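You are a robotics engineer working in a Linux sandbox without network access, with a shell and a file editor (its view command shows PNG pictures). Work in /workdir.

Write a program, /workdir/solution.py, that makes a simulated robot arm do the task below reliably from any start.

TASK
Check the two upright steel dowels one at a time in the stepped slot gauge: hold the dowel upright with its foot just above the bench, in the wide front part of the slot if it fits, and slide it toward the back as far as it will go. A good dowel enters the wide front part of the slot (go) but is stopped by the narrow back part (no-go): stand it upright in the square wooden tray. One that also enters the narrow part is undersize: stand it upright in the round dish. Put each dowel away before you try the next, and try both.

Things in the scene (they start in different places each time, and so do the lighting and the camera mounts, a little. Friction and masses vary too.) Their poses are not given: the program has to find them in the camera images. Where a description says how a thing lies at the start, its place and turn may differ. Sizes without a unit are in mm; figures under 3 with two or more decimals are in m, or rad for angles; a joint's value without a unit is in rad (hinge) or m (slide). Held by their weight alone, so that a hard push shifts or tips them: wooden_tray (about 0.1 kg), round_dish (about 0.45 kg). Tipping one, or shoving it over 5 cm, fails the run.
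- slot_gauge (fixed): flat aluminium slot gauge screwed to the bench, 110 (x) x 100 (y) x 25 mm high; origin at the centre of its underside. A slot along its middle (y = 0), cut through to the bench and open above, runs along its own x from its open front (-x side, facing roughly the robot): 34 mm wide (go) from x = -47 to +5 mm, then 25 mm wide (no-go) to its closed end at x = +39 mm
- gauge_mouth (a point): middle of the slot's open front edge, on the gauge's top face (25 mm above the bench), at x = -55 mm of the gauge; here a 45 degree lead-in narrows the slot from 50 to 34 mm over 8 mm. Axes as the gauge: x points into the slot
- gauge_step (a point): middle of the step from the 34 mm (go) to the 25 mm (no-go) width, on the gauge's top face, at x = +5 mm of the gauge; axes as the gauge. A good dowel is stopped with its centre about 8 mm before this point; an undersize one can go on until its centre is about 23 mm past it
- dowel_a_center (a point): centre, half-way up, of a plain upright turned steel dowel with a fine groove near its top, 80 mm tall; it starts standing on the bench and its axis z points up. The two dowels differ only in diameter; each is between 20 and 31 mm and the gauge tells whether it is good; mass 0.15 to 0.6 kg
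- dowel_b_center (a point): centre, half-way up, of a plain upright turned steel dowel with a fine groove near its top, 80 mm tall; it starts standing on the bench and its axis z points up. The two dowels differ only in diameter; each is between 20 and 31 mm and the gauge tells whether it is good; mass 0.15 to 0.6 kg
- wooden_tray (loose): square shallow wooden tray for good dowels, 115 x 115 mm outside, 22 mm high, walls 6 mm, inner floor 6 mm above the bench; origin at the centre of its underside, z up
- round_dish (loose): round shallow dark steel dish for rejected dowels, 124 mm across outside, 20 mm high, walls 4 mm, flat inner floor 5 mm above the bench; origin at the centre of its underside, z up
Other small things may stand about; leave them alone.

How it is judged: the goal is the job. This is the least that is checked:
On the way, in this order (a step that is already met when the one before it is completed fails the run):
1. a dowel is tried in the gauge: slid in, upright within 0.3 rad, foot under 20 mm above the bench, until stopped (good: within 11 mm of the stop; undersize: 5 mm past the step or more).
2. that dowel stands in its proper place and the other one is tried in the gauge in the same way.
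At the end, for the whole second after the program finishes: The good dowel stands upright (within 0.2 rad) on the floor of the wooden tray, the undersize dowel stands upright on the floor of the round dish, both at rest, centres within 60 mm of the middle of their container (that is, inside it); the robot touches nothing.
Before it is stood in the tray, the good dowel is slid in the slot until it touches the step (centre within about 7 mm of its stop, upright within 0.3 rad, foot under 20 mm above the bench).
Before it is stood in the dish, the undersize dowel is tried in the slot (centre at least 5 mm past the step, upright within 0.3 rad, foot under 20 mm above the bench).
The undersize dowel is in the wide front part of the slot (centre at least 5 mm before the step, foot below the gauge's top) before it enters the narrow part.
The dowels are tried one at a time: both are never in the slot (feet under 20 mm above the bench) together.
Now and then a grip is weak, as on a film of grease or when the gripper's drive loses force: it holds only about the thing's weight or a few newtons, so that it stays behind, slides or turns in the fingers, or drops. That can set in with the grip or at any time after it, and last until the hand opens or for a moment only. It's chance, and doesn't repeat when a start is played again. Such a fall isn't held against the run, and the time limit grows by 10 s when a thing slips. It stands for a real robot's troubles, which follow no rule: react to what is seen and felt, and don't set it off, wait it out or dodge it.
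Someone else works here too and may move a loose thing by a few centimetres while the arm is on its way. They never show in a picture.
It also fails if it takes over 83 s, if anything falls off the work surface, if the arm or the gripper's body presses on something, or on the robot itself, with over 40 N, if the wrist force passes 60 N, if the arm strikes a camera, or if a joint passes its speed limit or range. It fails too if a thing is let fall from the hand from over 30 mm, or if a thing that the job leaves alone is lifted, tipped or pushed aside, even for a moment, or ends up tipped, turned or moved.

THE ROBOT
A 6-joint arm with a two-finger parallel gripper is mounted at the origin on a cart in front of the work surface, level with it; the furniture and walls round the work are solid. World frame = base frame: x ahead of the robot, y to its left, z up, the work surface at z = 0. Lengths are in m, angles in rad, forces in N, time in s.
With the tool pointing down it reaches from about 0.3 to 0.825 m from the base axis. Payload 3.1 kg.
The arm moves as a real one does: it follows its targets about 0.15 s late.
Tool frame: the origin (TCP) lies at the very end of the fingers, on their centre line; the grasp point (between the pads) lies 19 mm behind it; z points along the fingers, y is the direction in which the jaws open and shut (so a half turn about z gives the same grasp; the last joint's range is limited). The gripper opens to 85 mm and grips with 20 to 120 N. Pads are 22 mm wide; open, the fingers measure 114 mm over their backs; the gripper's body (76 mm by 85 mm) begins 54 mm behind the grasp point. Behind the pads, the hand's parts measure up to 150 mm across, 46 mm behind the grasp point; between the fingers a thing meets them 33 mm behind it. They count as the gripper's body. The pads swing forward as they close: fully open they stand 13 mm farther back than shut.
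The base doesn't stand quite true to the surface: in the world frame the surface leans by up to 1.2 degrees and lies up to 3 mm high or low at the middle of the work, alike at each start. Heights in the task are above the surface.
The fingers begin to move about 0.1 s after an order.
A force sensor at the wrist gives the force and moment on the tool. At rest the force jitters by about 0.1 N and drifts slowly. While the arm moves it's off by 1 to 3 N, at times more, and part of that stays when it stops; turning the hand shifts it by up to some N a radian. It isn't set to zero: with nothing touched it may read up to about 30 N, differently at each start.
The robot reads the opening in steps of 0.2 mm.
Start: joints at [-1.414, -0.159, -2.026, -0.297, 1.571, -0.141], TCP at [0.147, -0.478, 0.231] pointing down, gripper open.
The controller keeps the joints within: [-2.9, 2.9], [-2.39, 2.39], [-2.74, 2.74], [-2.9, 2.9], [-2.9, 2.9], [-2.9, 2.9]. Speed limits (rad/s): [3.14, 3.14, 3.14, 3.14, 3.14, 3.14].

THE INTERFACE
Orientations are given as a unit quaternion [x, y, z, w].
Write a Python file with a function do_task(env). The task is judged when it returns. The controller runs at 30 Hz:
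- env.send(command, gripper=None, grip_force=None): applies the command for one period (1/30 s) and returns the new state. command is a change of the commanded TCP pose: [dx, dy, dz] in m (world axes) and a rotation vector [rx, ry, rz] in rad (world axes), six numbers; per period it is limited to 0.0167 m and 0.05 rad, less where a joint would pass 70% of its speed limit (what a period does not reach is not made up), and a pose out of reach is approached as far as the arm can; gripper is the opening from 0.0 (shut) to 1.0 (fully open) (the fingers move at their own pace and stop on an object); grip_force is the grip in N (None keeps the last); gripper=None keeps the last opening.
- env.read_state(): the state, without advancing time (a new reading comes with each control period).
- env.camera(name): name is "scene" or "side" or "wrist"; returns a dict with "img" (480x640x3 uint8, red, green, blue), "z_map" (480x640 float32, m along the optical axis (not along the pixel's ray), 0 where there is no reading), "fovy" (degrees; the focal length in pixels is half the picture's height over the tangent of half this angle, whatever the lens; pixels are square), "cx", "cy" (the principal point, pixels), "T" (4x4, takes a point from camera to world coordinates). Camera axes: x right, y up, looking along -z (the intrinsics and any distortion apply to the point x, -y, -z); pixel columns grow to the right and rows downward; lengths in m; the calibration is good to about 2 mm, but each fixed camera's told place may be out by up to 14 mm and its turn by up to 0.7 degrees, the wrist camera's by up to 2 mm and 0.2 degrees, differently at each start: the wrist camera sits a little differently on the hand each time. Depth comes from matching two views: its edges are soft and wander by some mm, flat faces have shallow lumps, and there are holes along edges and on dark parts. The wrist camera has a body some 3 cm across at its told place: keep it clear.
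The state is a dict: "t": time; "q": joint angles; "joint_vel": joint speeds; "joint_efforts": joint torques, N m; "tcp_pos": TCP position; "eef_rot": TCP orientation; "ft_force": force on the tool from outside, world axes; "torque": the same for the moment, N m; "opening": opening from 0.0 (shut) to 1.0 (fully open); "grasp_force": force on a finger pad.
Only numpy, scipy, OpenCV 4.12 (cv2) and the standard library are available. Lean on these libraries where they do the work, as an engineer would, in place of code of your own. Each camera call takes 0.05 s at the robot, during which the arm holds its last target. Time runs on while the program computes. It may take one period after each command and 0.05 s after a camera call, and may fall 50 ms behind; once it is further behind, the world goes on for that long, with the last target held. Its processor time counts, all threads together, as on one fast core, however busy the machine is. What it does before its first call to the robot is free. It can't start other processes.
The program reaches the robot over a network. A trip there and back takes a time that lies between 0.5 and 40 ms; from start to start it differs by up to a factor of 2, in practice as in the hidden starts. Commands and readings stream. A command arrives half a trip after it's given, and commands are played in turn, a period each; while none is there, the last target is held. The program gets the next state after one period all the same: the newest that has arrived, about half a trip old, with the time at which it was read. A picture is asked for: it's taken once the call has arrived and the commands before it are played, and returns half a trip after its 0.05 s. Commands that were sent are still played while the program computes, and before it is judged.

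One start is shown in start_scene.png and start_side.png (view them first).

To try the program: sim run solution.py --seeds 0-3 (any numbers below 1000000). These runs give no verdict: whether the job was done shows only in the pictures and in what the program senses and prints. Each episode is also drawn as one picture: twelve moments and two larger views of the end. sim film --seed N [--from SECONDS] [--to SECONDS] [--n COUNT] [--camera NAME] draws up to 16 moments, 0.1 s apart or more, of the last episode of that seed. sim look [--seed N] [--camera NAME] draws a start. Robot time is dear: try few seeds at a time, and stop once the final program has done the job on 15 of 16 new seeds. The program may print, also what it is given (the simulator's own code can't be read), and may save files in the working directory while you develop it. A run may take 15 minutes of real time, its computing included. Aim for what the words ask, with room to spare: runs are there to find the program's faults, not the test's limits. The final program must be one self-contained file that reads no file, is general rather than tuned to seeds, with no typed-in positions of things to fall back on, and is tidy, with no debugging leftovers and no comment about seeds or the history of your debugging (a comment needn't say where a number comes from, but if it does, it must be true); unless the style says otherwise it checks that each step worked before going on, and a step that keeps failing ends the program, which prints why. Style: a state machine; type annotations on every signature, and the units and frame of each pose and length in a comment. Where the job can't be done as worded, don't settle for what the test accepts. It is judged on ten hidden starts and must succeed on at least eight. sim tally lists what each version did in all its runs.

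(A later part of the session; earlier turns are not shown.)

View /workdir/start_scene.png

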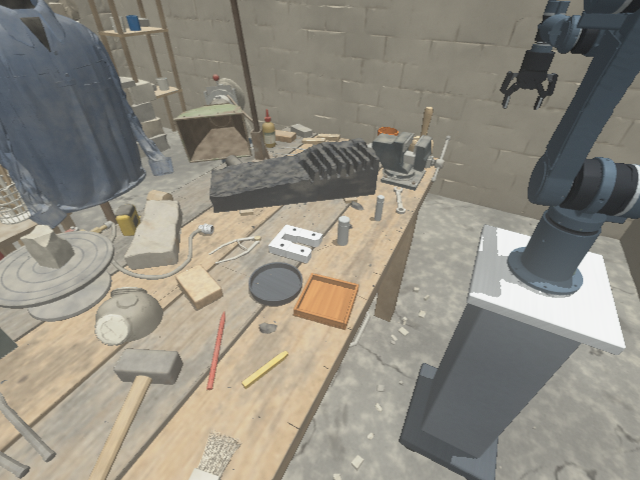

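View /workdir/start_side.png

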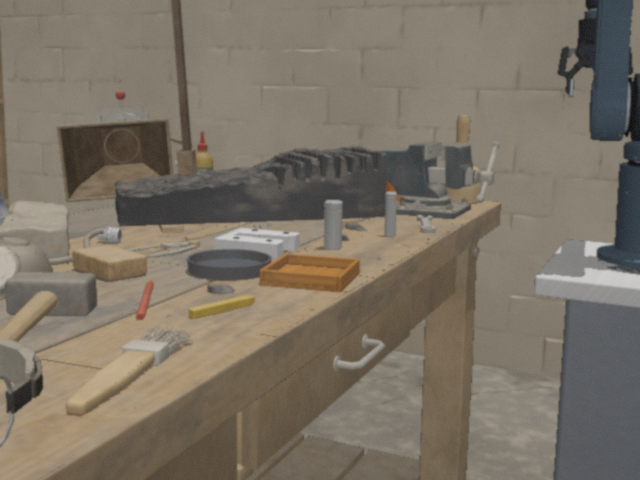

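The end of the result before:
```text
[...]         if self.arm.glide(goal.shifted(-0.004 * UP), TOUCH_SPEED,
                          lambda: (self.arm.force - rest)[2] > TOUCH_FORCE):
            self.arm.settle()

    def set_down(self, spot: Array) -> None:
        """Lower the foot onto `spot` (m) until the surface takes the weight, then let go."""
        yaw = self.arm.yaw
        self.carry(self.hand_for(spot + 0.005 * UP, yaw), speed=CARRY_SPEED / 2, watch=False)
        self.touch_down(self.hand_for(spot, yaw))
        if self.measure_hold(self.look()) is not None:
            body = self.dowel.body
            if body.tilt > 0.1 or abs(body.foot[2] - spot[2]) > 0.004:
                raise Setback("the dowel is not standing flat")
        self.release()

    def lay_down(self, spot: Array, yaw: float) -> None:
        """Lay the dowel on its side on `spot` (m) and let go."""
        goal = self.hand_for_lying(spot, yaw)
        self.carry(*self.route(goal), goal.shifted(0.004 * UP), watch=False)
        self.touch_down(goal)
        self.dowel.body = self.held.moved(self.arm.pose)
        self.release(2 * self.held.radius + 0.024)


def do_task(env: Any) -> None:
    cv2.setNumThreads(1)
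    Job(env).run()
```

```bash
cd /workdir; cat > ed.py <<'E'
from edlib import *
between("    def toward(self","@dataclass(frozen=True)\nclass Cylinder",'''    @property
    def angles(self) -> Array:
        """Yaw, lean and roll (rad) of a tool pose, as hand_rotation takes them."""
        return (self.rot * hand_rotation(0.0)).as_euler("ZYX")

    def toward(self, goal: Pose, share: float) -> Pose:
        """A tool pose `share` of the way to `goal`; the yaw never passes the wrist's blind side."""
        angles = self.angles + share * (goal.angles - self.angles)
        return Pose(self.pos + share * (goal.pos - self.pos), hand_rotation(*angles))


''')
between("def is_reachable","@dataclass(frozen=True)\nclass Pose",'''def hand_rotation(yaw: float, lean: float = 0.0, roll: float = 0.0) -> Rotation:
    """Tool pointing down, camera toward `yaw`, then leant toward the camera by `lean` (rad)."""
    return Rotation.from_euler("ZYX", [yaw, lean, np.pi + roll])


def is_reachable(pos: Array, yaw: float, lean: float) -> bool:
    """Whether the wrist has room for hand_rotation(yaw, lean) with the TCP at `pos` (m)."""
    twist = yaw - azimuth(pos)
    return abs(twist) < MAX_TWIST and abs(np.sin(lean) * np.cos(twist)) < np.sin(MAX_RADIAL_LEAN)


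''')
between("def wrap(","def azimuth","")
rep("        return wrap(azimuth(self.target.rot.apply([0, 1, 0])) + np.pi / 2)","        return float(self.target.angles[0])")
rep("(goal.rot * start.rot.inv()).magnitude() / TURN_SPEED","np.linalg.norm(goal.angles - start.angles) / TURN_SPEED")
rep("            count = 4 + int(np.linalg.norm(goal.pos - start.pos) / 0.012)\n","            count = 3 + int(np.linalg.norm(goal.pos - start.pos) / 0.012\n                            + np.linalg.norm(goal.angles - start.angles) / 0.2)\n")
between("        hover = self.plan_fallen_pick()","        if not self.spot_fallen(self.look())",'''        grasp = self.plan_fallen_pick()
        self.travel(Pose(grasp.pos + 0.09 * UP, hand_rotation(grasp.angles[0])))
''')
rep("        self.arm.set_jaws(width)\n        grasp","        self.arm.set_jaws(2 * self.dowel.radius + FALLEN_PLAY)\n        grasp")
rep("hand_outline(2 * body.radius + 0.024)","hand_outline(2 * body.radius + FALLEN_PLAY)")
rep("self.release(2 * self.held.radius + 0.024)","self.release(2 * self.held.radius + FALLEN_PLAY)")
rep("GRIP_DEPTH = ","FALLEN_PLAY = 0.024  # m by which the pads open wider than a fallen dowel\nGRIP_DEPTH = ")
between("        if held is None or self.is_supported","        spot = self.refuge(body)",'''        if held is None and self.pads_on_dowel():  # felt but not seen: feel for the surface
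            self.touch_down(self.arm.target.at_height(GAUGE_HEIGHT + CLEARANCE))
        if held is None or self.is_supported(body):
            self.release()
            return State.FIND
        if body.tilt > MAX_STANDING_LEAN \\
                or not is_reachable(body.foot, self.arm.yaw, self.lean_for(0)):
            return State.STAND_UP
''')
rep('''        if abs(self.arm.gripped_size - 2 * self.held.radius) > 0.006:
            return None
        held = find_held_dowel(view, self.held)
''','''        held = find_held_dowel(view, self.held) if self.pads_on_dowel() else None
''')
rep('''    def measure_hold(''','''    def pads_on_dowel(self) -> bool:
        return abs(self.arm.gripped_size - 2 * self.held.radius) < 0.006

    def measure_hold(''')
between("        for spot in spots[:4000:20]","        raise Setback(\"there is no room to stand",'''        regrasp_lean = np.copysign(MAX_GRASP_LEAN, self.held.axis[0])
        for spot in spots[:4000:20]:
            sideways = azimuth(spot) + np.array([-np.pi / 2, np.pi / 2])
            for yaw in sideways[np.argsort(np.abs(sideways - self.arm.yaw))]:
                regrasp = Pose(spot + self.held.radius * UP, hand_rotation(yaw, regrasp_lean))
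                hand = self.hand_for(spot, yaw) if stand else regrasp
                if self.terrain.gap(grid, hand.apply(outline)) > 0.002:
                    return spot, float(yaw)
''')
rep("        spots = spots[np.abs(np.linalg.norm(spots, axis=1) - 0.55) < 0.15]\n","        reach = np.linalg.norm(spots, axis=1)  # m from the base axis\n        spots = spots[(reach > 0.40) & (reach < 0.70)]\n")
between("        for side, lean, along, depth in product(","            yaw = azimuth(side",'''        sides = (1, -1)  # the camera over the dowel's top end, or over its foot
        leans = np.linspace(0, MAX_GRASP_LEAN, 5)  # rad toward the top end
        stations = (0.0, 0.012, 0.024, -0.012, -0.024)  # m from the centre toward the top
        depths = (0.014, 0.008, 0.003, -0.002)  # m by which the TCP passes the axis
        for side, lean, along, depth in product(sides, leans, stations, depths):
            cost = max(body.tilt - lean, lean) + 8 * abs(along) - 20 * depth + 0.01 * (side < 0)
''')
between("        contrast = groove_contrast(view, body)","            body = Cylinder(body.centre, -body.axis",'''        # The groove marks the top; if it doesn't show, the top fell away from where the foot was.
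        last = self.dowel.body
        top_sign = groove_contrast(view, body) if body.tilt > 1.0 else 0.0
        if abs(top_sign) < 0.03:
            top_sign = body.axis @ (last.axis + (body.centre - last.foot) / DOWEL_LENGTH)
        if top_sign < 0:
''')
between("        for body in find_standing_dowels(view.points):\n            if np.linalg.norm((body.foot - home","        return False\n\n    def is_supported",'''        near = [body for body in find_standing_dowels(view.points)
                if np.linalg.norm(body.foot - home.pose.pos) < 0.1]
        if not near or not home.relocate(view, 0.06):
            return False
        for body in near:
            x, y, z = body.foot - home.pose.pos
            if np.hypot(x, y) < 0.045 and abs(z - home.floor) < 0.004:
                dowel.body = body
                self.report(f"its dowel stands {1000 * np.hypot(x, y):.0f} mm"
                            f" from the {home.name}'s middle")
                return True
''')
rep("view: View) -> bool:\n        home = dowel.home\n","view: View) -> bool:\n        \"\"\"Whether `view` shows a dowel upright on the floor of this dowel's container.\"\"\"\n        home = dowel.home\n")
between("        spots = list(self.terrain.bare_spots(body.radius","        if not spots:",'''        x, y, z = self.gauge.pose.inv().apply(body.foot)  # m, gauge frame
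        if MOUTH_X - 0.025 < x < SLOT_END_X and abs(y) < 0.006 and z < GAUGE_HEIGHT:
            return self.slot_point(x - 0.002)
        spots = list(self.terrain.bare_spots(body.radius + 0.006, body.foot)[:1])
        if (home := self.dowel.home) is not None:
            offset = (body.foot - home.pose.pos) * [1, 1, 0]
            offset /= max(1.0, np.linalg.norm(offset) / 0.028)  # keep off the walls
            spots.append(home.pose.pos + home.floor * UP + offset)
''')
rep("The nearest point (m) to stand the dowel on: in the slot, in its home or on bare bench.","The nearest point (m) to stand the dowel on: the slot, its home or bare bench.")
between('        self.gauge = Fixture(','        self.terrain = Terrain()','''        self.gauge = Fixture("gauge", gauge_heights, 0.0, 0.018, np.radians(range(-80, 81, 8)))
        self.tray = Fixture("tray", tray_heights, TRAY_FLOOR, 0.006, np.radians(range(0, 90, 6)))
        self.dish = Fixture("dish", dish_heights, DISH_FLOOR, 0.006, np.zeros(1))
        self.fixtures = (self.gauge, self.tray, self.dish)
''')
import edlib
edlib.s=edlib.s.replace("in (self.gauge, self.tray, self.dish)","in self.fixtures")
rep("                self.dowels.sort(key=lambda d: np.linalg.norm(d.body.foot - self.slot_point(MOUTH_X)))","                mouth = self.slot_point(MOUTH_X)\n                self.dowels.sort(key=lambda dowel: np.linalg.norm(dowel.body.foot - mouth))")
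rep("fixture.locate(points, position, 0.27, 0.75)","fixture.locate(points, position, reach=0.27, min_seen=0.75)")
rep("self.pose.pos, reach, 0.3)","self.pose.pos, reach, min_seen=0.3)")
rep("                self.travel(Pose(position, hand_rotation(self.arm.yaw if position is above else 0.0)))","                yaw = self.arm.yaw if position is above else 0.0\n                self.travel(Pose(position, hand_rotation(yaw)))")
rep("+ [0.02, 0.0, 0.15]\n","+ [0.02, 0.0, 0.15]  # m, TCP\n")
rep("SURVEY_VIEWS[:3]):\n","SURVEY_VIEWS[:3]):  # None: from here\n")
rep("0.012 * UP), speed=CARRY_SPEED, watch","0.012 * UP), watch")
rep("        x = MOUTH_X\n","        x = MOUTH_X  # m, the foot in the gauge frame\n")
rep("        x = MOUTH_X - self.held.radius - CLEARANCE - 2 * CELL\n","        x = MOUTH_X - self.held.radius - CLEARANCE - 2 * CELL  # m, gauge frame\n")
rep("            limit = STEP_X + 0.004 if","            # A dowel that passes the step is looked at there before it goes on to the end.\n            limit = STEP_X + 0.004 if")
rep("Take a dowel that is in the hand, or about to be, off the terrain; redraw the fixtures.","Take a dowel that is held, or about to be, off the terrain; redraw the fixtures.")
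rep("Take the empty hand to `goal`: up out of what it is among, then over what lies between.","Take the empty hand to `goal`: straight up first, then over whatever lies between.")
rep("        lift = 0.018 - self.path_gap(path, hand_outline(MAX_WIDTH), self.terrain.swollen(2 * CLEARANCE))","        grid = self.terrain.swollen(2 * CLEARANCE)\n        lift = 0.018 - self.path_gap(path, hand_outline(MAX_WIDTH), grid)  # m")
rep("        self.carry(*self.route(self.hand_for(spot * [1, 1, 0] + least_height * UP, yaw)), watch=watch)","        goal = self.hand_for(spot * [1, 1, 0] + least_height * UP, yaw)\n        self.carry(*self.route(goal), watch=watch)")
rep("        here = self.arm.target\n        start = here.at_height(goal.pos[2])","        start = self.arm.target.at_height(goal.pos[2])")
rep('''            if lift + 0.06 * abs(bend) < least_cost:
                best, least_cost = [pose.shifted(lift * UP) for pose in route], lift + 0.06 * abs(bend)''','''            cost = lift + 0.06 * abs(bend)  # m
            if cost < least_cost:
                best, least_cost = [pose.shifted(lift * UP) for pose in route], cost''')
rep("        shift, swing = np.linalg.norm(now.centre - before.centre), angle_between(now.axis, before.axis)","        shift = np.linalg.norm(now.centre - before.centre)  # m\n        swing = angle_between(now.axis, before.axis)  # rad")
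rep("    def bump_guard(self) -> Guard:\n","    def bump_guard(self) -> Guard:\n        \"\"\"Fires only on a hard push, for moves in which the load is expected to change.\"\"\"\n")
rep("    def look(self) -> View:\n","    def look(self) -> View:\n        \"\"\"Take a wrist picture and enter it in the terrain.\"\"\"\n")
rep('''"""Move with the dowel; at any sign of trouble stop, look, and go on only if it is held."""''','''"""Move with the dowel at `speed` m/s; on an alarm stop, look, and go on if it is held."""''')
rep('''"""Move through `waypoints`, where nothing should be in the way, and come to rest."""''','''"""Move at `speed` m/s through TCP `waypoints` that should be free, and come to rest."""''')
between("        for waypoint in waypoints:\n            rest = self.force","                raise Setback(\"the hand bumped","        for waypoint in waypoints:\n            if not self.glide(waypoint, speed, self.force_guard(BUMP_FORCE)):\n")
between("        goal, rest = self.target, self.force","                break\n        raise Setback(\"the arm does",'''        goal = self.target
        for _ in range(3):
            self.settle()
            error = self.pose.inv() * goal
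            if np.linalg.norm(error.pos) < 0.008 and error.rot.magnitude() < 0.03:
                return
            self.target = self.pose
            if not self.glide(goal, CARRY_SPEED, self.force_guard(BUMP_FORCE)):
''')
rep("    def glide(self",'''    def force_guard(self, limit: float) -> Guard:
        """Fires when the force has changed by `limit` N from what it is now."""
        rest = self.force
        return lambda: np.linalg.norm(self.force - rest) > limit

    def glide(self''')
between("    def bump_guard(","    def carry(self","")
rep("else self.bump_guard()","else self.arm.force_guard(2 * BUMP_FORCE)")
between("        slipping, force, torque =","    def carry(self",'''        slipping, pushed = self.slip_guard(slack), self.arm.force_guard(BUMP_FORCE / 2)
        torque = self.arm.torque  # N m
        return lambda: slipping() or pushed() or np.linalg.norm(self.arm.torque - torque) > 0.35

''')
rep("look, and go on if it is held.\"\"\"","look, and go on if it is held.\n\n        Without `watch` only a hard push is an alarm, for moves in which the load changes anyway.\n        \"\"\"")
rep("class Slip(Setback):\n    \"\"\"The dowel has moved in the fingers or left them.\"\"\"\n\n\n","")
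edlib.s=edlib.s.replace("raise Slip(","raise Setback(")
save()
E
python3 ed.py; awk 'length>100{print FNR": "$0}' solution.py; sed -n '1,/^class State/p' solution.py
```

```text
277:         low, high = (((point[:2] + d - self.CORNER) / CELL).astype(int).clip(0) for d in (-reach, reach))
283:         self.heights[cells] = np.maximum(self.heights[cells], fixture.heights_at(self.centres[cells]))
289:         self.heights[cells][dowel.distance(tops.reshape(-1, 3)).reshape(tops.shape[:2]) < 0.010] = 0.0
358:         """`image` at the bench points `xy` (m) with the fixture at `place` = x, y (m), yaw (rad)."""
371:             model, cross, data = (cv2.matchTemplate(image, kernel, cv2.TM_CCORR) for image, kernel in (
442:         body = Cylinder(np.append(np.array(centre) / 1000, top - DOWEL_LENGTH / 2), UP, radius / 1000)
505:         fit, share = fit_cylinder(points, Cylinder(expected.centre - sink * axis, axis, expected.radius))
"""Try two dowels in a stepped slot gauge and stand each in the container it belongs in.

Units are m, rad, N and s throughout. Frames:
  world  the robot's base frame, used only when talking to the robot.
  bench  the world frame levelled on the measured work surface: z = 0 on it, z up.
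  tool   origin at the TCP, z along the fingers, y along the jaws' travel, camera on +x.
  gauge, tray, dish  origin at the centre of the underside; the gauge's x points into the slot.
Poses are in the bench frame unless a comment names another.
"""
from __future__ import annotations

from collections import Counter, deque
from dataclasses import dataclass
from enum import Enum, auto
from itertools import product
from typing import Any, Callable

import cv2
import numpy as np
from scipy import ndimage, optimize
from scipy.spatial.transform import Rotation

Array = np.ndarray
Guard = Callable[[], bool]  # polled during a move; True stops the move

PERIOD = 1 / 30  # s
ARM_LAG = 0.15  # s by which the arm trails its targets
UP = np.array([0.0, 0.0, 1.0])

# The parts: lengths in m; x values in the gauge frame, heights above the bench.
DOWEL_LENGTH = 0.080
GROOVE_OFFSET = 0.028  # from a dowel's centre toward its top
GAUGE_HEIGHT = 0.025
MOUTH_X, LEAD_IN_END_X, STEP_X, SLOT_END_X = -0.055, -0.047, 0.005, 0.039
GO_WIDTH, NO_GO_WIDTH = 0.034, 0.025
TRAY_FLOOR, DISH_FLOOR = 0.006, 0.005

# The hand.
MAX_WIDTH = 0.085  # m between the open pads
PICK_WIDTH = 0.070  # m between the pads on the way down round a dowel
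FALLEN_PLAY = 0.024  # m by which the pads open wider than a fallen dowel
GRIP_DEPTH = 0.042  # m from the dowel's top down to the TCP
GRIP_FORCE, MAX_GRIP_FORCE = 70.0, 120.0  # N
PAD_GIVE = 2.2e-5  # m/N by which the pads read closer than the thing they squeeze
MAX_TWIST = 2.3  # rad the camera may be turned away from the arm's outward direction
MAX_GRASP_LEAN, MAX_STANDING_LEAN = 0.6, 1.05  # rad of the tool from vertical
MAX_RADIAL_LEAN = 0.3  # rad; leaning along the arm swings its wrist link down or folds it up

# The motions.
TRAVEL_SPEED, NEAR_SPEED, CARRY_SPEED = 0.40, 0.15, 0.11  # m/s
SLIDE_SPEED, TOUCH_SPEED = 0.025, 0.015  # m/s
TURN_SPEED = 1.1  # rad/s
BUMP_FORCE, STOP_FORCE, TOUCH_FORCE = 12.0, 4.0, 3.0  # N
FOOT_GAP = 0.007  # m under the dowel's foot while it is in the slot
CLEARANCE = 0.010  # m kept between whatever moves and whatever stands on the bench
HOVER_GAP = 0.025  # m between the TCP and the top of the dowel it hovers over
MAX_VISITS = 8  # times one state may be entered for one dowel

# TCP positions (m, world) from which the wrist camera covers the bench within reach.
SURVEY_VIEWS = np.array([[0.54, 0.17, 0.41], [0.54, -0.03, 0.41],
                         [0.50, 0.35, 0.41], [0.66, 0.17, 0.38]])

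CELL = 0.003  # m, the grid of every height map


class Setback(Exception):
    """A step did not work; the state machine may try again."""


# ---------------------------------------------------------------- geometry

def unit(vector: Array) -> Array:
    return vector / np.linalg.norm(vector)


def azimuth(vector: Array) -> float:
    return float(np.arctan2(vector[1], vector[0]))


def angle_between(a: Array, b: Array) -> float:
    return float(np.arctan2(np.linalg.norm(np.cross(a, b)), a @ b))


def turn_onto(source: Array, goal: Array) -> Rotation:
    """The least rotation that takes one direction onto another."""
    return Rotation.align_vectors([goal], [source])[0]


def hand_rotation(yaw: float, lean: float = 0.0, roll: float = 0.0) -> Rotation:
    """Tool pointing down, camera toward `yaw`, then leant toward the camera by `lean` (rad)."""
    return Rotation.from_euler("ZYX", [yaw, lean, np.pi + roll])


def is_reachable(pos: Array, yaw: float, lean: float) -> bool:
    """Whether the wrist has room for hand_rotation(yaw, lean) with the TCP at `pos` (m)."""
    twist = yaw - azimuth(pos)
    return abs(twist) < MAX_TWIST and abs(np.sin(lean) * np.cos(twist)) < np.sin(MAX_RADIAL_LEAN)


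@dataclass(frozen=True)
class Pose:
    pos: Array  # m, in the parent frame
    rot: Rotation  # own axes to the parent's

    def apply(self, points: Array) -> Array:
        """Points (m) from this frame to the parent frame."""
        points = np.asarray(points, dtype=float)
        matrix = np.column_stack([self.rot.as_matrix(), self.pos])
        if points.size == 0:
            return points
        return cv2.transform(points.reshape(-1, 1, 3), matrix).reshape(points.shape)

    def inv(self) -> Pose:
        return Pose(-self.rot.inv().apply(self.pos), self.rot.inv())

    def __mul__(self, other: Pose) -> Pose:
        return Pose(self.apply(other.pos), self.rot * other.rot)

    def shifted(self, offset: Array) -> Pose:
        """Moved by `offset` (m, parent frame)."""
        return Pose(self.pos + offset, self.rot)

    def at_height(self, z: float) -> Pose:
        return self.shifted((z - self.pos[2]) * UP)

    @property
    def angles(self) -> Array:
        """Yaw, lean and roll (rad) of a tool pose, as hand_rotation takes them."""
        return (self.rot * hand_rotation(0.0)).as_euler("ZYX")

    def toward(self, goal: Pose, share: float) -> Pose:
        """A tool pose `share` of the way to `goal`; the yaw never passes the wrist's blind side."""
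        angles = self.angles + share * (goal.angles - self.angles)
        return Pose(self.pos + share * (goal.pos - self.pos), hand_rotation(*angles))


@dataclass(frozen=True)
class Cylinder:
    """A dowel as the camera sees it; whoever holds one says in which frame."""
    centre: Array  # m
    axis: Array  # unit vector from the foot to the top
    radius: float  # m

    @property
    def foot(self) -> Array:
        return self.centre - self.axis * DOWEL_LENGTH / 2

    @property
    def top(self) -> Array:
        return self.centre + self.axis * DOWEL_LENGTH / 2

    @property
    def tilt(self) -> float:
        """Angle (rad) from upright, for a cylinder in the bench frame."""
        return angle_between(self.axis, UP)

    @property
    def across(self) -> Array:
        """A level direction at right angles to the axis, for a cylinder in the bench frame."""
        heading = azimuth(self.axis)
        return np.array([-np.sin(heading), np.cos(heading), 0.0])

    def moved(self, pose: Pose) -> Cylinder:
        return Cylinder(pose.apply(self.centre), pose.rot.apply(self.axis), self.radius)

    def distance(self, points: Array) -> Array:
        """Signed distance (m) of points from the surface, positive outside."""
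        offset = points - self.centre
        along = np.einsum("ij,j->i", offset, self.axis)
        side = np.sqrt(np.maximum(np.einsum("ij,ij->i", offset, offset) - along ** 2, 0))
        side, end = side - self.radius, np.abs(along) - DOWEL_LENGTH / 2
        return np.minimum(np.maximum(side, end), 0) + np.hypot(side.clip(0), end.clip(0))

    def outline(self) -> Array:
        """Points (m) round the foot and round the middle, for clearance checks."""
        angles = np.arange(8) * np.pi / 4
        ring = self.radius * np.column_stack([np.cos(angles), np.sin(angles), 0 * angles])
        ring = turn_onto(UP, self.axis).apply(ring)
        return np.vstack([self.foot + ring, self.centre + ring, self.top + ring])


def hand_outline(width: float) -> Array:
    """Points (m, tool frame) on the hand, camera and wrist with the pads `width` m apart."""
    half = width / 2
    boxes = [  # centre x, half size in x, half size in y, z
        (0.0, 0.011, half + 0.008, 0.0), (0.0, 0.012, half + 0.016, -0.025),
        (0.0, 0.018, half + 0.026, -0.045), (0.0, 0.018, half, -0.052), (0.0, 0.020, 0.075, -0.065),
        (0.0, 0.038, 0.043, -0.073), (0.071, 0.016, 0.016, -0.128),
        (0.0, 0.040, 0.045, -0.120), (0.0, 0.050, 0.050, -0.170),
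        (0.0, 0.055, 0.055, -0.220), (0.0, 0.060, 0.060, -0.280), (0.0, 0.060, 0.060, -0.340)]
    points = [(x + dx, dy, z) for x, half_x, half_y, z in boxes
              for dx in np.linspace(-half_x, half_x, 2 + int(half_x / 0.012))
              for dy in np.linspace(-half_y, half_y, 2 + int(half_y / 0.012))]
    return np.array([p for p in points if p[2] < -0.05 or abs(p[1]) > half])


# ---------------------------------------------------------------- perception

@dataclass(frozen=True)
class View:
    """One picture from the wrist camera."""
    grey: Array  # (rows, columns) brightness
    cloud: Array  # (rows, columns, 3) m, bench frame
    valid: Array  # pixels that have a depth
    clear: Array  # valid pixels, less the hand, what it holds and what lies below the bench
    tool: Pose  # where the tool was

    @property
    def points(self) -> Array:
        return self.cloud[self.clear]

    @property
    def solid_points(self) -> Array:
        """The points (m) without those smeared out behind the edges of tall things."""
        z, kernel = self.cloud[..., 2].astype(np.float32), np.ones((5, 5), np.uint8)
        highest = cv2.dilate(np.where(self.valid, z, -9), kernel)
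        lowest = cv2.erode(np.where(self.valid, z, 9), kernel)
        return self.cloud[self.clear & (highest - lowest < 0.024)]

    def points_below(self, height: float) -> Array:
        """The points (m) well away from anything taller than `height` m."""
        return self.cloud[self.clear & ~grown(self.valid & (self.cloud[..., 2] > height))]


def grown(mask: Array) -> Array:
    """A pixel mask widened enough to take in the depth's soft edges."""
    return cv2.dilate(mask.astype(np.uint8), np.ones((21, 21), np.uint8)) > 0


def thinned(points: Array, count: int) -> Array:
    return points[::max(1, len(points) // count)]


def fit_bench(points: Array) -> Pose:
    """The bench frame in the frame of `points` (m), which is already roughly level."""
    near = thinned(points[np.abs(points[:, 2]) < 0.02], 4000)
    if len(near) < 500:
        raise Setback("the work surface is not in view")
    plane = optimize.least_squares(lambda k: near[:, :2] @ k[:2] + k[2] - near[:, 2], np.zeros(3),
                                   loss="cauchy", f_scale=0.001).x
    return Pose(plane[2] * UP, turn_onto(UP, np.array([-plane[0], -plane[1], 1.0])))


def rasterise(points: Array, corner: Array, cells: int) -> tuple[Array, Array]:
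    """Mean height (m) per cell of a square grid from `corner` (m), and the cells that were seen."""
    index = np.floor((points[:, :2] - corner) / CELL).astype(int)
    inside = ((index >= 0) & (index < cells)).all(axis=1)
    flat = index[inside, 0] * cells + index[inside, 1]
    count = np.bincount(flat, minlength=cells ** 2)
    heights = np.bincount(flat, points[inside, 2], cells ** 2) / np.maximum(count, 1)
    return heights.reshape(cells, cells).astype(np.float32), count.reshape(cells, cells) > 0


def disc(radius: float) -> Array:
    """A structuring element of the given radius (m) on the height-map grid."""
    size = 2 * round(radius / CELL) + 1
    return cv2.getStructuringElement(cv2.MORPH_ELLIPSE, (size, size))


class Terrain:
    """The last height seen at each spot of the bench, for keeping clear of things."""
    CORNER = np.array([0.0, -0.45])  # m
    CELLS = 400

    def __init__(self) -> None:
        self.heights = np.zeros((self.CELLS, self.CELLS), np.float32)  # m
        self.seen = np.zeros((self.CELLS, self.CELLS), bool)
        self.centres = self.CORNER + CELL * (0.5 + np.moveaxis(np.indices(self.seen.shape), 0, -1))

    def update(self, points: Array) -> None:
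        heights, seen = rasterise(points, self.CORNER, self.CELLS)
        self.heights[seen] = heights[seen]
        self.seen |= seen

    def window(self, point: Array, reach: float) -> tuple[slice, slice]:
        """The cells within `reach` m of `point` (m) along both axes."""
        low, high = (((point[:2] + d - self.CORNER) / CELL).astype(int).clip(0) for d in (-reach, reach))
        return slice(low[0], high[0] + 1), slice(low[1], high[1] + 1)

    def stamp(self, fixture: Fixture) -> None:
        """Draw in a fixture at its full height, which the depth understates on thin rims."""
        cells = self.window(fixture.pose.pos, fixture.HALF)
        self.heights[cells] = np.maximum(self.heights[cells], fixture.heights_at(self.centres[cells]))

    def erase(self, dowel: Cylinder) -> None:
        """Forget a dowel that is now in the hand, along with its blurred edge."""
        cells = self.window(dowel.centre, DOWEL_LENGTH)
        tops = np.dstack([self.centres[cells], self.heights[cells]])
        self.heights[cells][dowel.distance(tops.reshape(-1, 3)).reshape(tops.shape[:2]) < 0.010] = 0.0

    def rises_over(self, heights: Array, points: Array) -> Array:
        """Those `points` (m) that stand well above `heights`, an earlier copy of this map."""
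        before = self.lookup(cv2.dilate(heights, disc(CELL)).clip(0), points)
        return points[points[:, 2] > before + 0.006]

    @classmethod
    def lookup(cls, grid: Array, points: Array) -> Array:
        index = np.floor((points[..., :2] - cls.CORNER) / CELL).astype(int).clip(0, cls.CELLS - 1)
        return grid[index[..., 0], index[..., 1]]

    def swollen(self, margin: float) -> Array:
        """The height map with everything on it widened by `margin` (m)."""
        return cv2.dilate(cv2.medianBlur(self.heights, 3), disc(margin)).clip(0)

    def gap(self, grid: Array, points: Array) -> float:
        """The least height (m) of `points` over the height map `grid`."""
        return float((points[..., 2] - self.lookup(grid, points)).min())

    def bare_spots(self, radius: float, near: Array) -> Array:
        """Points (m) with bare bench for `radius` m around, the nearest to `near` first."""
        heights = cv2.medianBlur(self.heights, 3)
        bare = self.seen & (heights < 0.004)
        bare = cv2.morphologyEx(bare.astype(np.uint8), cv2.MORPH_CLOSE, disc(CELL))
        spots = self.centres[cv2.erode(bare, disc(radius)) > 0]
        spots = spots[np.argsort(np.linalg.norm(spots - near[:2], axis=1))]
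        return np.column_stack([spots, np.zeros(len(spots))])


def gauge_heights(x: Array, y: Array) -> Array:
    width = np.where(x < STEP_X, GO_WIDTH + 2 * (LEAD_IN_END_X - x).clip(0), NO_GO_WIDTH)
    slot = (x < SLOT_END_X) & (np.abs(y) < width / 2)
    return GAUGE_HEIGHT * ((np.abs(x) < 0.055) & (np.abs(y) < 0.050) & ~slot)
< truncated lines 330-368 >
... - sin * dx])
        return ndimage.map_coordinates(image, (local + self.HALF) / self.STEP, order=1)

    def _search(self, points: Array, near: Array, reach: float, min_seen: float) -> Array | None:
        """The best x, y (m) and yaw (rad) on the grid, judged on the cells that were seen."""
        cells = 2 * int((reach + self.HALF) / CELL) + 1
        corner = near[:2] - cells * CELL / 2
        heights, seen = rasterise(points, corner, cells)
        best, least = None, self.MAX_MISFIT
        for yaw, (relief, region) in zip(self.yaws, self.templates):
            model, cross, data = (cv2.matchTemplate(image, kernel, cv2.TM_CCORR) for image, kernel in (
                (seen.astype(np.float32), region * relief ** 2), (heights, region * relief),
                (heights ** 2, region)))
            misfit = (data - 2 * cross + model) / np.maximum(model, 1e-9)
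            misfit[model < min_seen * (region * relief ** 2).sum()] = np.inf
            cell = np.unravel_index(misfit.argmin(), misfit.shape)
            if misfit[cell] < least:
                least = misfit[cell]
                best = np.append(corner + CELL * (np.array(cell) + len(relief) / 2), yaw)
        return best

    def locate(self, points: Array, near: Array, reach: float, min_seen: float) -> bool:
        """Find the pose within `reach` m of `near`; `points` (m) must show `min_seen` of it."""
        points = points[np.abs(points[:, :2] - near[:2]).max(axis=1) < reach + self.HALF]
        points[:, 2] = points[:, 2].clip(0, self.MAX_HEIGHT)
        guess = self._search(points, near, reach, min_seen)
        if guess is None:
            return False
        points = thinned(points[self._sample(self.region, points, guess) > 0.5], 5000)
        x, y, yaw = optimize.least_squares(
            lambda place: self._sample(self.relief, points, place) - points[:, 2], guess,
            x_scale=[0.001, 0.001, 0.02], loss="soft_l1", f_scale=0.003, max_nfev=12).x
        self.pose = Pose(np.array([x, y, 0.0]), Rotation.from_euler("z", yaw))
        return True

    def relocate(self, view: View, reach: float) -> bool:
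        """Update the pose from a close, partly hidden view, searching within `reach` m."""
        return self.locate(view.points_below(self.MAX_HEIGHT), self.pose.pos, reach, min_seen=0.3)

    def heights_at(self, xy: Array) -> Array:
        """The fixture's height (m) at the bench points `xy` (m)."""
        return self._sample(self.widened, xy, np.append(self.pose.pos[:2], self.yaw))

    @property
    def yaw(self) -> float:
        return float(self.pose.rot.as_rotvec()[2])


def fit_cylinder(points: Array, guess: Cylinder) -> tuple[Cylinder, float]:
    """The dowel near `guess` that best fits `points` (m), and the share of them lying on it."""
    points = thinned(points, 500)
    axes = turn_onto(UP, guess.axis).as_matrix()

    def build(x: Array) -> Cylinder:
        return Cylinder(guess.centre + x[:3], unit(axes @ [x[3], x[4], 1.0]), guess.radius)

    fit = optimize.least_squares(lambda x: build(x).distance(points), np.zeros(5), loss="cauchy",
                                 f_scale=0.001, x_scale=[0.001] * 3 + [0.03] * 2, max_nfev=30)
    return build(fit.x), float(np.mean(np.abs(fit.fun) < 0.002))


def blobs(points: Array, max_size: float) -> list[Array]:
    """Group `points` (m) that touch when seen from above, leaving out groups over `max_size` m."""
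    _, seen = rasterise(points, Terrain.CORNER, Terrain.CELLS)
    labels, _ = ndimage.label(cv2.dilate(seen.astype(np.uint8), disc(CELL)))
    owner = Terrain.lookup(labels, points)
    groups = [points[owner == label] for label, box in enumerate(ndimage.find_objects(labels), 1)
              if max(side.stop - side.start for side in box) * CELL <= max_size]
    return [group for group in groups if len(group) >= 60]


def find_standing_dowels(points: Array) -> list[Cylinder]:
    """Dowels standing on the bench or a fixture: lone round tops of the right size and height."""
    dowels = []
    for blob in blobs(points[(points[:, 2] > 0.060) & (points[:, 2] < 0.2)], 0.085):
        face = blob[blob[:, 2] > np.percentile(blob[:, 2], 90) - 0.004]
        top = float(np.median(face[:, 2]))
        hull = cv2.convexHull((1000 * face[:, :2]).astype(np.float32))  # mm
        centre, radius = cv2.minEnclosingCircle(hull)
        if not (6.0 < radius < 19.0 and -0.006 < top - DOWEL_LENGTH < GAUGE_HEIGHT + 0.005):
            continue
        body = Cylinder(np.append(np.array(centre) / 1000, top - DOWEL_LENGTH / 2), UP, radius / 1000)
        roundness = cv2.contourArea(hull) / (np.pi * radius ** 2)
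        if len(blob) < 1500:  # too far off to judge its shape closely
            if roundness > 0.4:
                dowels.append(body)
        elif roundness > 0.65 and fit_cylinder(blob, body)[0].tilt < 0.12:
            dowels.append(body)
    return dowels


def find_fallen_dowel(points: Array, radius: float) -> Cylinder | None:
    """A lying or leaning dowel of `radius` m among the `points` (m) of things that are new."""
    best, best_share = None, 0.6
    for blob in blobs(points, 0.2):
        blob = thinned(blob, 2000)
        middle = np.median(blob, axis=0)
        axis = np.linalg.svd(blob - middle, full_matrices=False)[2][0]
        crest = blob[blob[:, 2].argmax()]
        for guess in (Cylinder(middle - 0.7 * radius * UP, axis, radius),
                      Cylinder(crest - DOWEL_LENGTH / 2 * UP, UP, radius)):
            fit, share = fit_cylinder(blob, guess)
            if share <= best_share or fit.centre[2] < radius - 0.003:
                continue
            skin = blob[np.abs(fit.distance(blob)) < 0.002] - fit.centre
            length, breadth = (np.ptp(np.percentile(skin @ direction, [2, 98]))
                               for direction in (fit.axis, fit.across))
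            if length > 0.045 and breadth > 1.2 * radius:
                best, best_share = fit, share
    return best


def groove_contrast(view: View, body: Cylinder) -> float:
    """How much more the picture shows a fine line near the top of `body` than near its foot."""
    points, shade = view.points, np.log(view.grey[view.clear] + 10.0)
    skin = np.abs(body.distance(points)) < 0.002
    along, across = ((points[skin] - body.centre) @ np.column_stack([body.axis, body.across])).T
    ticks = np.arange(-0.038, 0.0381, 0.0005)  # m along the axis
    lines = []
    for strip in np.linspace(-0.5, 0.5, 5) * body.radius:
        inside = np.abs(across - strip) < 0.2 * body.radius
        weights = np.exp(-((along[inside] - ticks[:, None]) / 0.0005) ** 2)
        total = weights.sum(axis=1)
        if total[np.abs(np.abs(ticks) - GROOVE_OFFSET) < 0.005].min() < 0.1:
            return 0.0
        profile = (weights * shade[skin][inside]).sum(axis=1) / np.maximum(total, 1e-9)
        lines.append(np.abs(profile - ndimage.median_filter(profile, 11, mode="nearest")))
    line = np.median(lines, axis=0)  # a shadow's ragged edge does not cross all strips alike
    top, foot = (line[np.abs(ticks - at) < 0.004].max() for at in (GROOVE_OFFSET, -GROOVE_OFFSET))
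    return float(top - foot)


def find_held_dowel(view: View, expected: Cylinder) -> Cylinder | None:
    """The dowel between the pads; `expected` and the result are in the tool frame."""
    points = view.cloud[view.valid & (view.cloud[..., 2] > GAUGE_HEIGHT + 0.003)]
    points = view.tool.inv().apply(points)
    x, y, z = points.T
    points = points[(np.abs(y) < expected.radius - 0.003) & (np.abs(x) < 0.065)
                    & (z > -0.049) & (z < 0.085)]
    if len(points) < 500:
        return None
    best, best_share = None, 0.55
    for sink, swing in ((0, 0), (0.02, 0), (0.02, 0.5), (0.02, -0.5), (0.01, 1.0), (0.01, -1.0)):
        axis = Rotation.from_euler("y", swing).apply(expected.axis)
        fit, share = fit_cylinder(points, Cylinder(expected.centre - sink * axis, axis, expected.radius))
        if share > best_share and abs(fit.centre[1]) < 0.006:
            best, best_share = fit, share
        if best_share > 0.9:
            break
    return best


# ---------------------------------------------------------------- the arm

class Arm:
    """Moves, senses and takes pictures in the bench frame."""

    def __init__(self, env: Any) -> None:
        self.env = env
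        self.bench = Pose(np.zeros(3), Rotation.identity())  # bench frame in the world
        self.state: dict[str, Any] = env.read_state()
        self.wrenches: deque[Array] = deque(maxlen=4)
        self._record()
        self.target = self.pose  # the TCP pose last commanded

    def _record(self) -> None:
        wrench = np.array([self.state["ft_force"], self.state["torque"]])
        self.wrenches.append(self.bench.rot.inv().apply(wrench))

    @property
    def pose(self) -> Pose:
        world = Pose(np.asarray(self.state["tcp_pos"]), Rotation.from_quat(self.state["eef_rot"]))
        return self.bench.inv() * world

    @property
    def force(self) -> Array:
        """Smoothed force (N) on the tool; it has an unknown offset."""
        return np.mean(self.wrenches, axis=0)[0]

    @property
    def torque(self) -> Array:
        """Smoothed moment (N m) on the tool; it has an unknown offset."""
        return np.mean(self.wrenches, axis=0)[1]

    @property
    def width(self) -> float:
        """Distance (m) between the pads."""
        return self.state["opening"] * MAX_WIDTH

    @property
    def gripped_size(self) -> float:
        """Size (m) of what the pads are squeezing."""
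        return self.width + PAD_GIVE * self.state["grasp_force"]

    @property
    def yaw(self) -> float:
        """The `yaw` (rad) of hand_rotation that matches the commanded pose."""
        return float(self.target.angles[0])

    def level(self, correction: Pose) -> None:
        """Adopt `correction`, a pose in the present bench frame, as the bench frame."""
        self.bench = self.bench * correction
        self.target = self.pose

    def step(self, target: Pose, **grip: float) -> None:
        """Command the TCP pose `target` for one period."""
        change = [target.pos - self.target.pos, (target.rot * self.target.rot.inv()).as_rotvec()]
        self.state = self.env.send(self.bench.rot.apply(change).ravel(), **grip)
        self.target = target
        self._record()

    def settle(self) -> None:
        """Hold the target until the arm is at rest."""
        recent = deque([self.pose.pos], maxlen=4)
        for _ in range(24):
            self.step(self.target)
            recent.append(self.pose.pos)
            if len(recent) == recent.maxlen and np.linalg.norm(recent[-1] - recent[0]) < 0.0004:
                return

    def halt(self) -> None:
        """Stop where the arm is now rather than where it was told to be."""
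        here = self.pose
        steps = 1 + int(max(np.linalg.norm(here.pos - self.target.pos) / 0.012,
                            (here.rot * self.target.rot.inv()).magnitude() / 0.04))
        for left in range(steps, 0, -1):
            self.step(self.target.toward(here, 1 / left))
        self.settle()

    def force_guard(self, limit: float) -> Guard:
        """Fires when the force has changed by `limit` N from what it is now."""
        rest = self.force
        return lambda: np.linalg.norm(self.force - rest) > limit

    def glide(self, goal: Pose, speed: float, guard: Guard) -> bool:
        """Move straight to `goal` at up to `speed` m/s; False if `guard` stopped the move."""
        start = self.target
        duration = max(np.linalg.norm(goal.pos - start.pos) / speed,
                       np.linalg.norm(goal.angles - start.angles) / TURN_SPEED)
        if duration < 1e-3:
            return True
        ramp = np.hanning(int(np.clip(duration / PERIOD, 5, 14)))[1:-1]
        profile = np.convolve(np.ones(1 + int(duration / PERIOD)), ramp)
        for share in np.cumsum(profile) / profile.sum():
            self.step(start.toward(goal, share))
            if guard():
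                self.halt()
                return False
        return True

    def move(self, *waypoints: Pose, speed: float) -> None:
        """Move at `speed` m/s through TCP `waypoints` that should be free, and come to rest."""
        for waypoint in waypoints:
            if not self.glide(waypoint, speed, self.force_guard(BUMP_FORCE)):
                raise Setback("the hand bumped into something")
        self.arrive()

    def arrive(self) -> None:
        """Come to rest on the target, making up what the controller's speed limits cut off."""
        goal = self.target
        for _ in range(3):
            self.settle()
            error = self.pose.inv() * goal
            if np.linalg.norm(error.pos) < 0.008 and error.rot.magnitude() < 0.03:
                return
            self.target = self.pose
            if not self.glide(goal, CARRY_SPEED, self.force_guard(BUMP_FORCE)):
                break
        raise Setback("the arm does not reach its goal")

    def set_jaws(self, width: float, force: float = GRIP_FORCE) -> None:
        """Order a width (m) and grip force (N) without waiting for the fingers."""
        self.step(self.target, gripper=min(width / MAX_WIDTH, 1.0), grip_force=force)

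    def work_jaws(self, width: float) -> None:
        """Order a width (m) and wait until the fingers have stopped."""
        self.set_jaws(width)
        recent: deque[float] = deque(maxlen=4)
        for count in range(45):
            self.step(self.target)
            recent.append(self.width)
            if count > 7 and np.ptp(recent) < 0.0003:
                return

    def look(self, holding: bool) -> View:
        """Take a wrist picture; the arm should be at rest."""
        shot = self.env.camera("wrist")
        tool, depth = self.pose, shot["z_map"]
        focal = depth.shape[0] / 2 / np.tan(np.radians(shot["fovy"]) / 2)  # pixels
        rows, columns = np.ogrid[:depth.shape[0], :depth.shape[1]]
        local = np.dstack([(columns - shot["cx"]) / focal * depth,
                           (shot["cy"] - rows) / focal * depth, -depth])  # m, camera frame
        camera = self.bench.inv() * Pose(shot["T"][:3, 3], Rotation.from_matrix(shot["T"][:3, :3]))
        cloud, valid = camera.apply(local), depth > 0
        x, y, z = cv2.split(tool.inv().apply(cloud))
        between_pads = np.abs(y) < self.width / 2 - 0.006
        own = valid & (z < 0.003) & (np.abs(x) < 0.045) & (np.abs(y) < 0.08) \
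            & (~between_pads | (z < -0.051))
        if holding:
            own |= valid & (z < 0.075) & (np.abs(x) < 0.06) & (np.abs(y) < self.width / 2 + 0.002) \
                & (cloud[..., 2] > GAUGE_HEIGHT + 0.003)
        grey = cv2.cvtColor(shot["img"], cv2.COLOR_RGB2GRAY)
        return View(grey, cloud, valid, valid & ~grown(own) & (cloud[..., 2] > -0.03), tool)


# ---------------------------------------------------------------- the job

class State(Enum):
```

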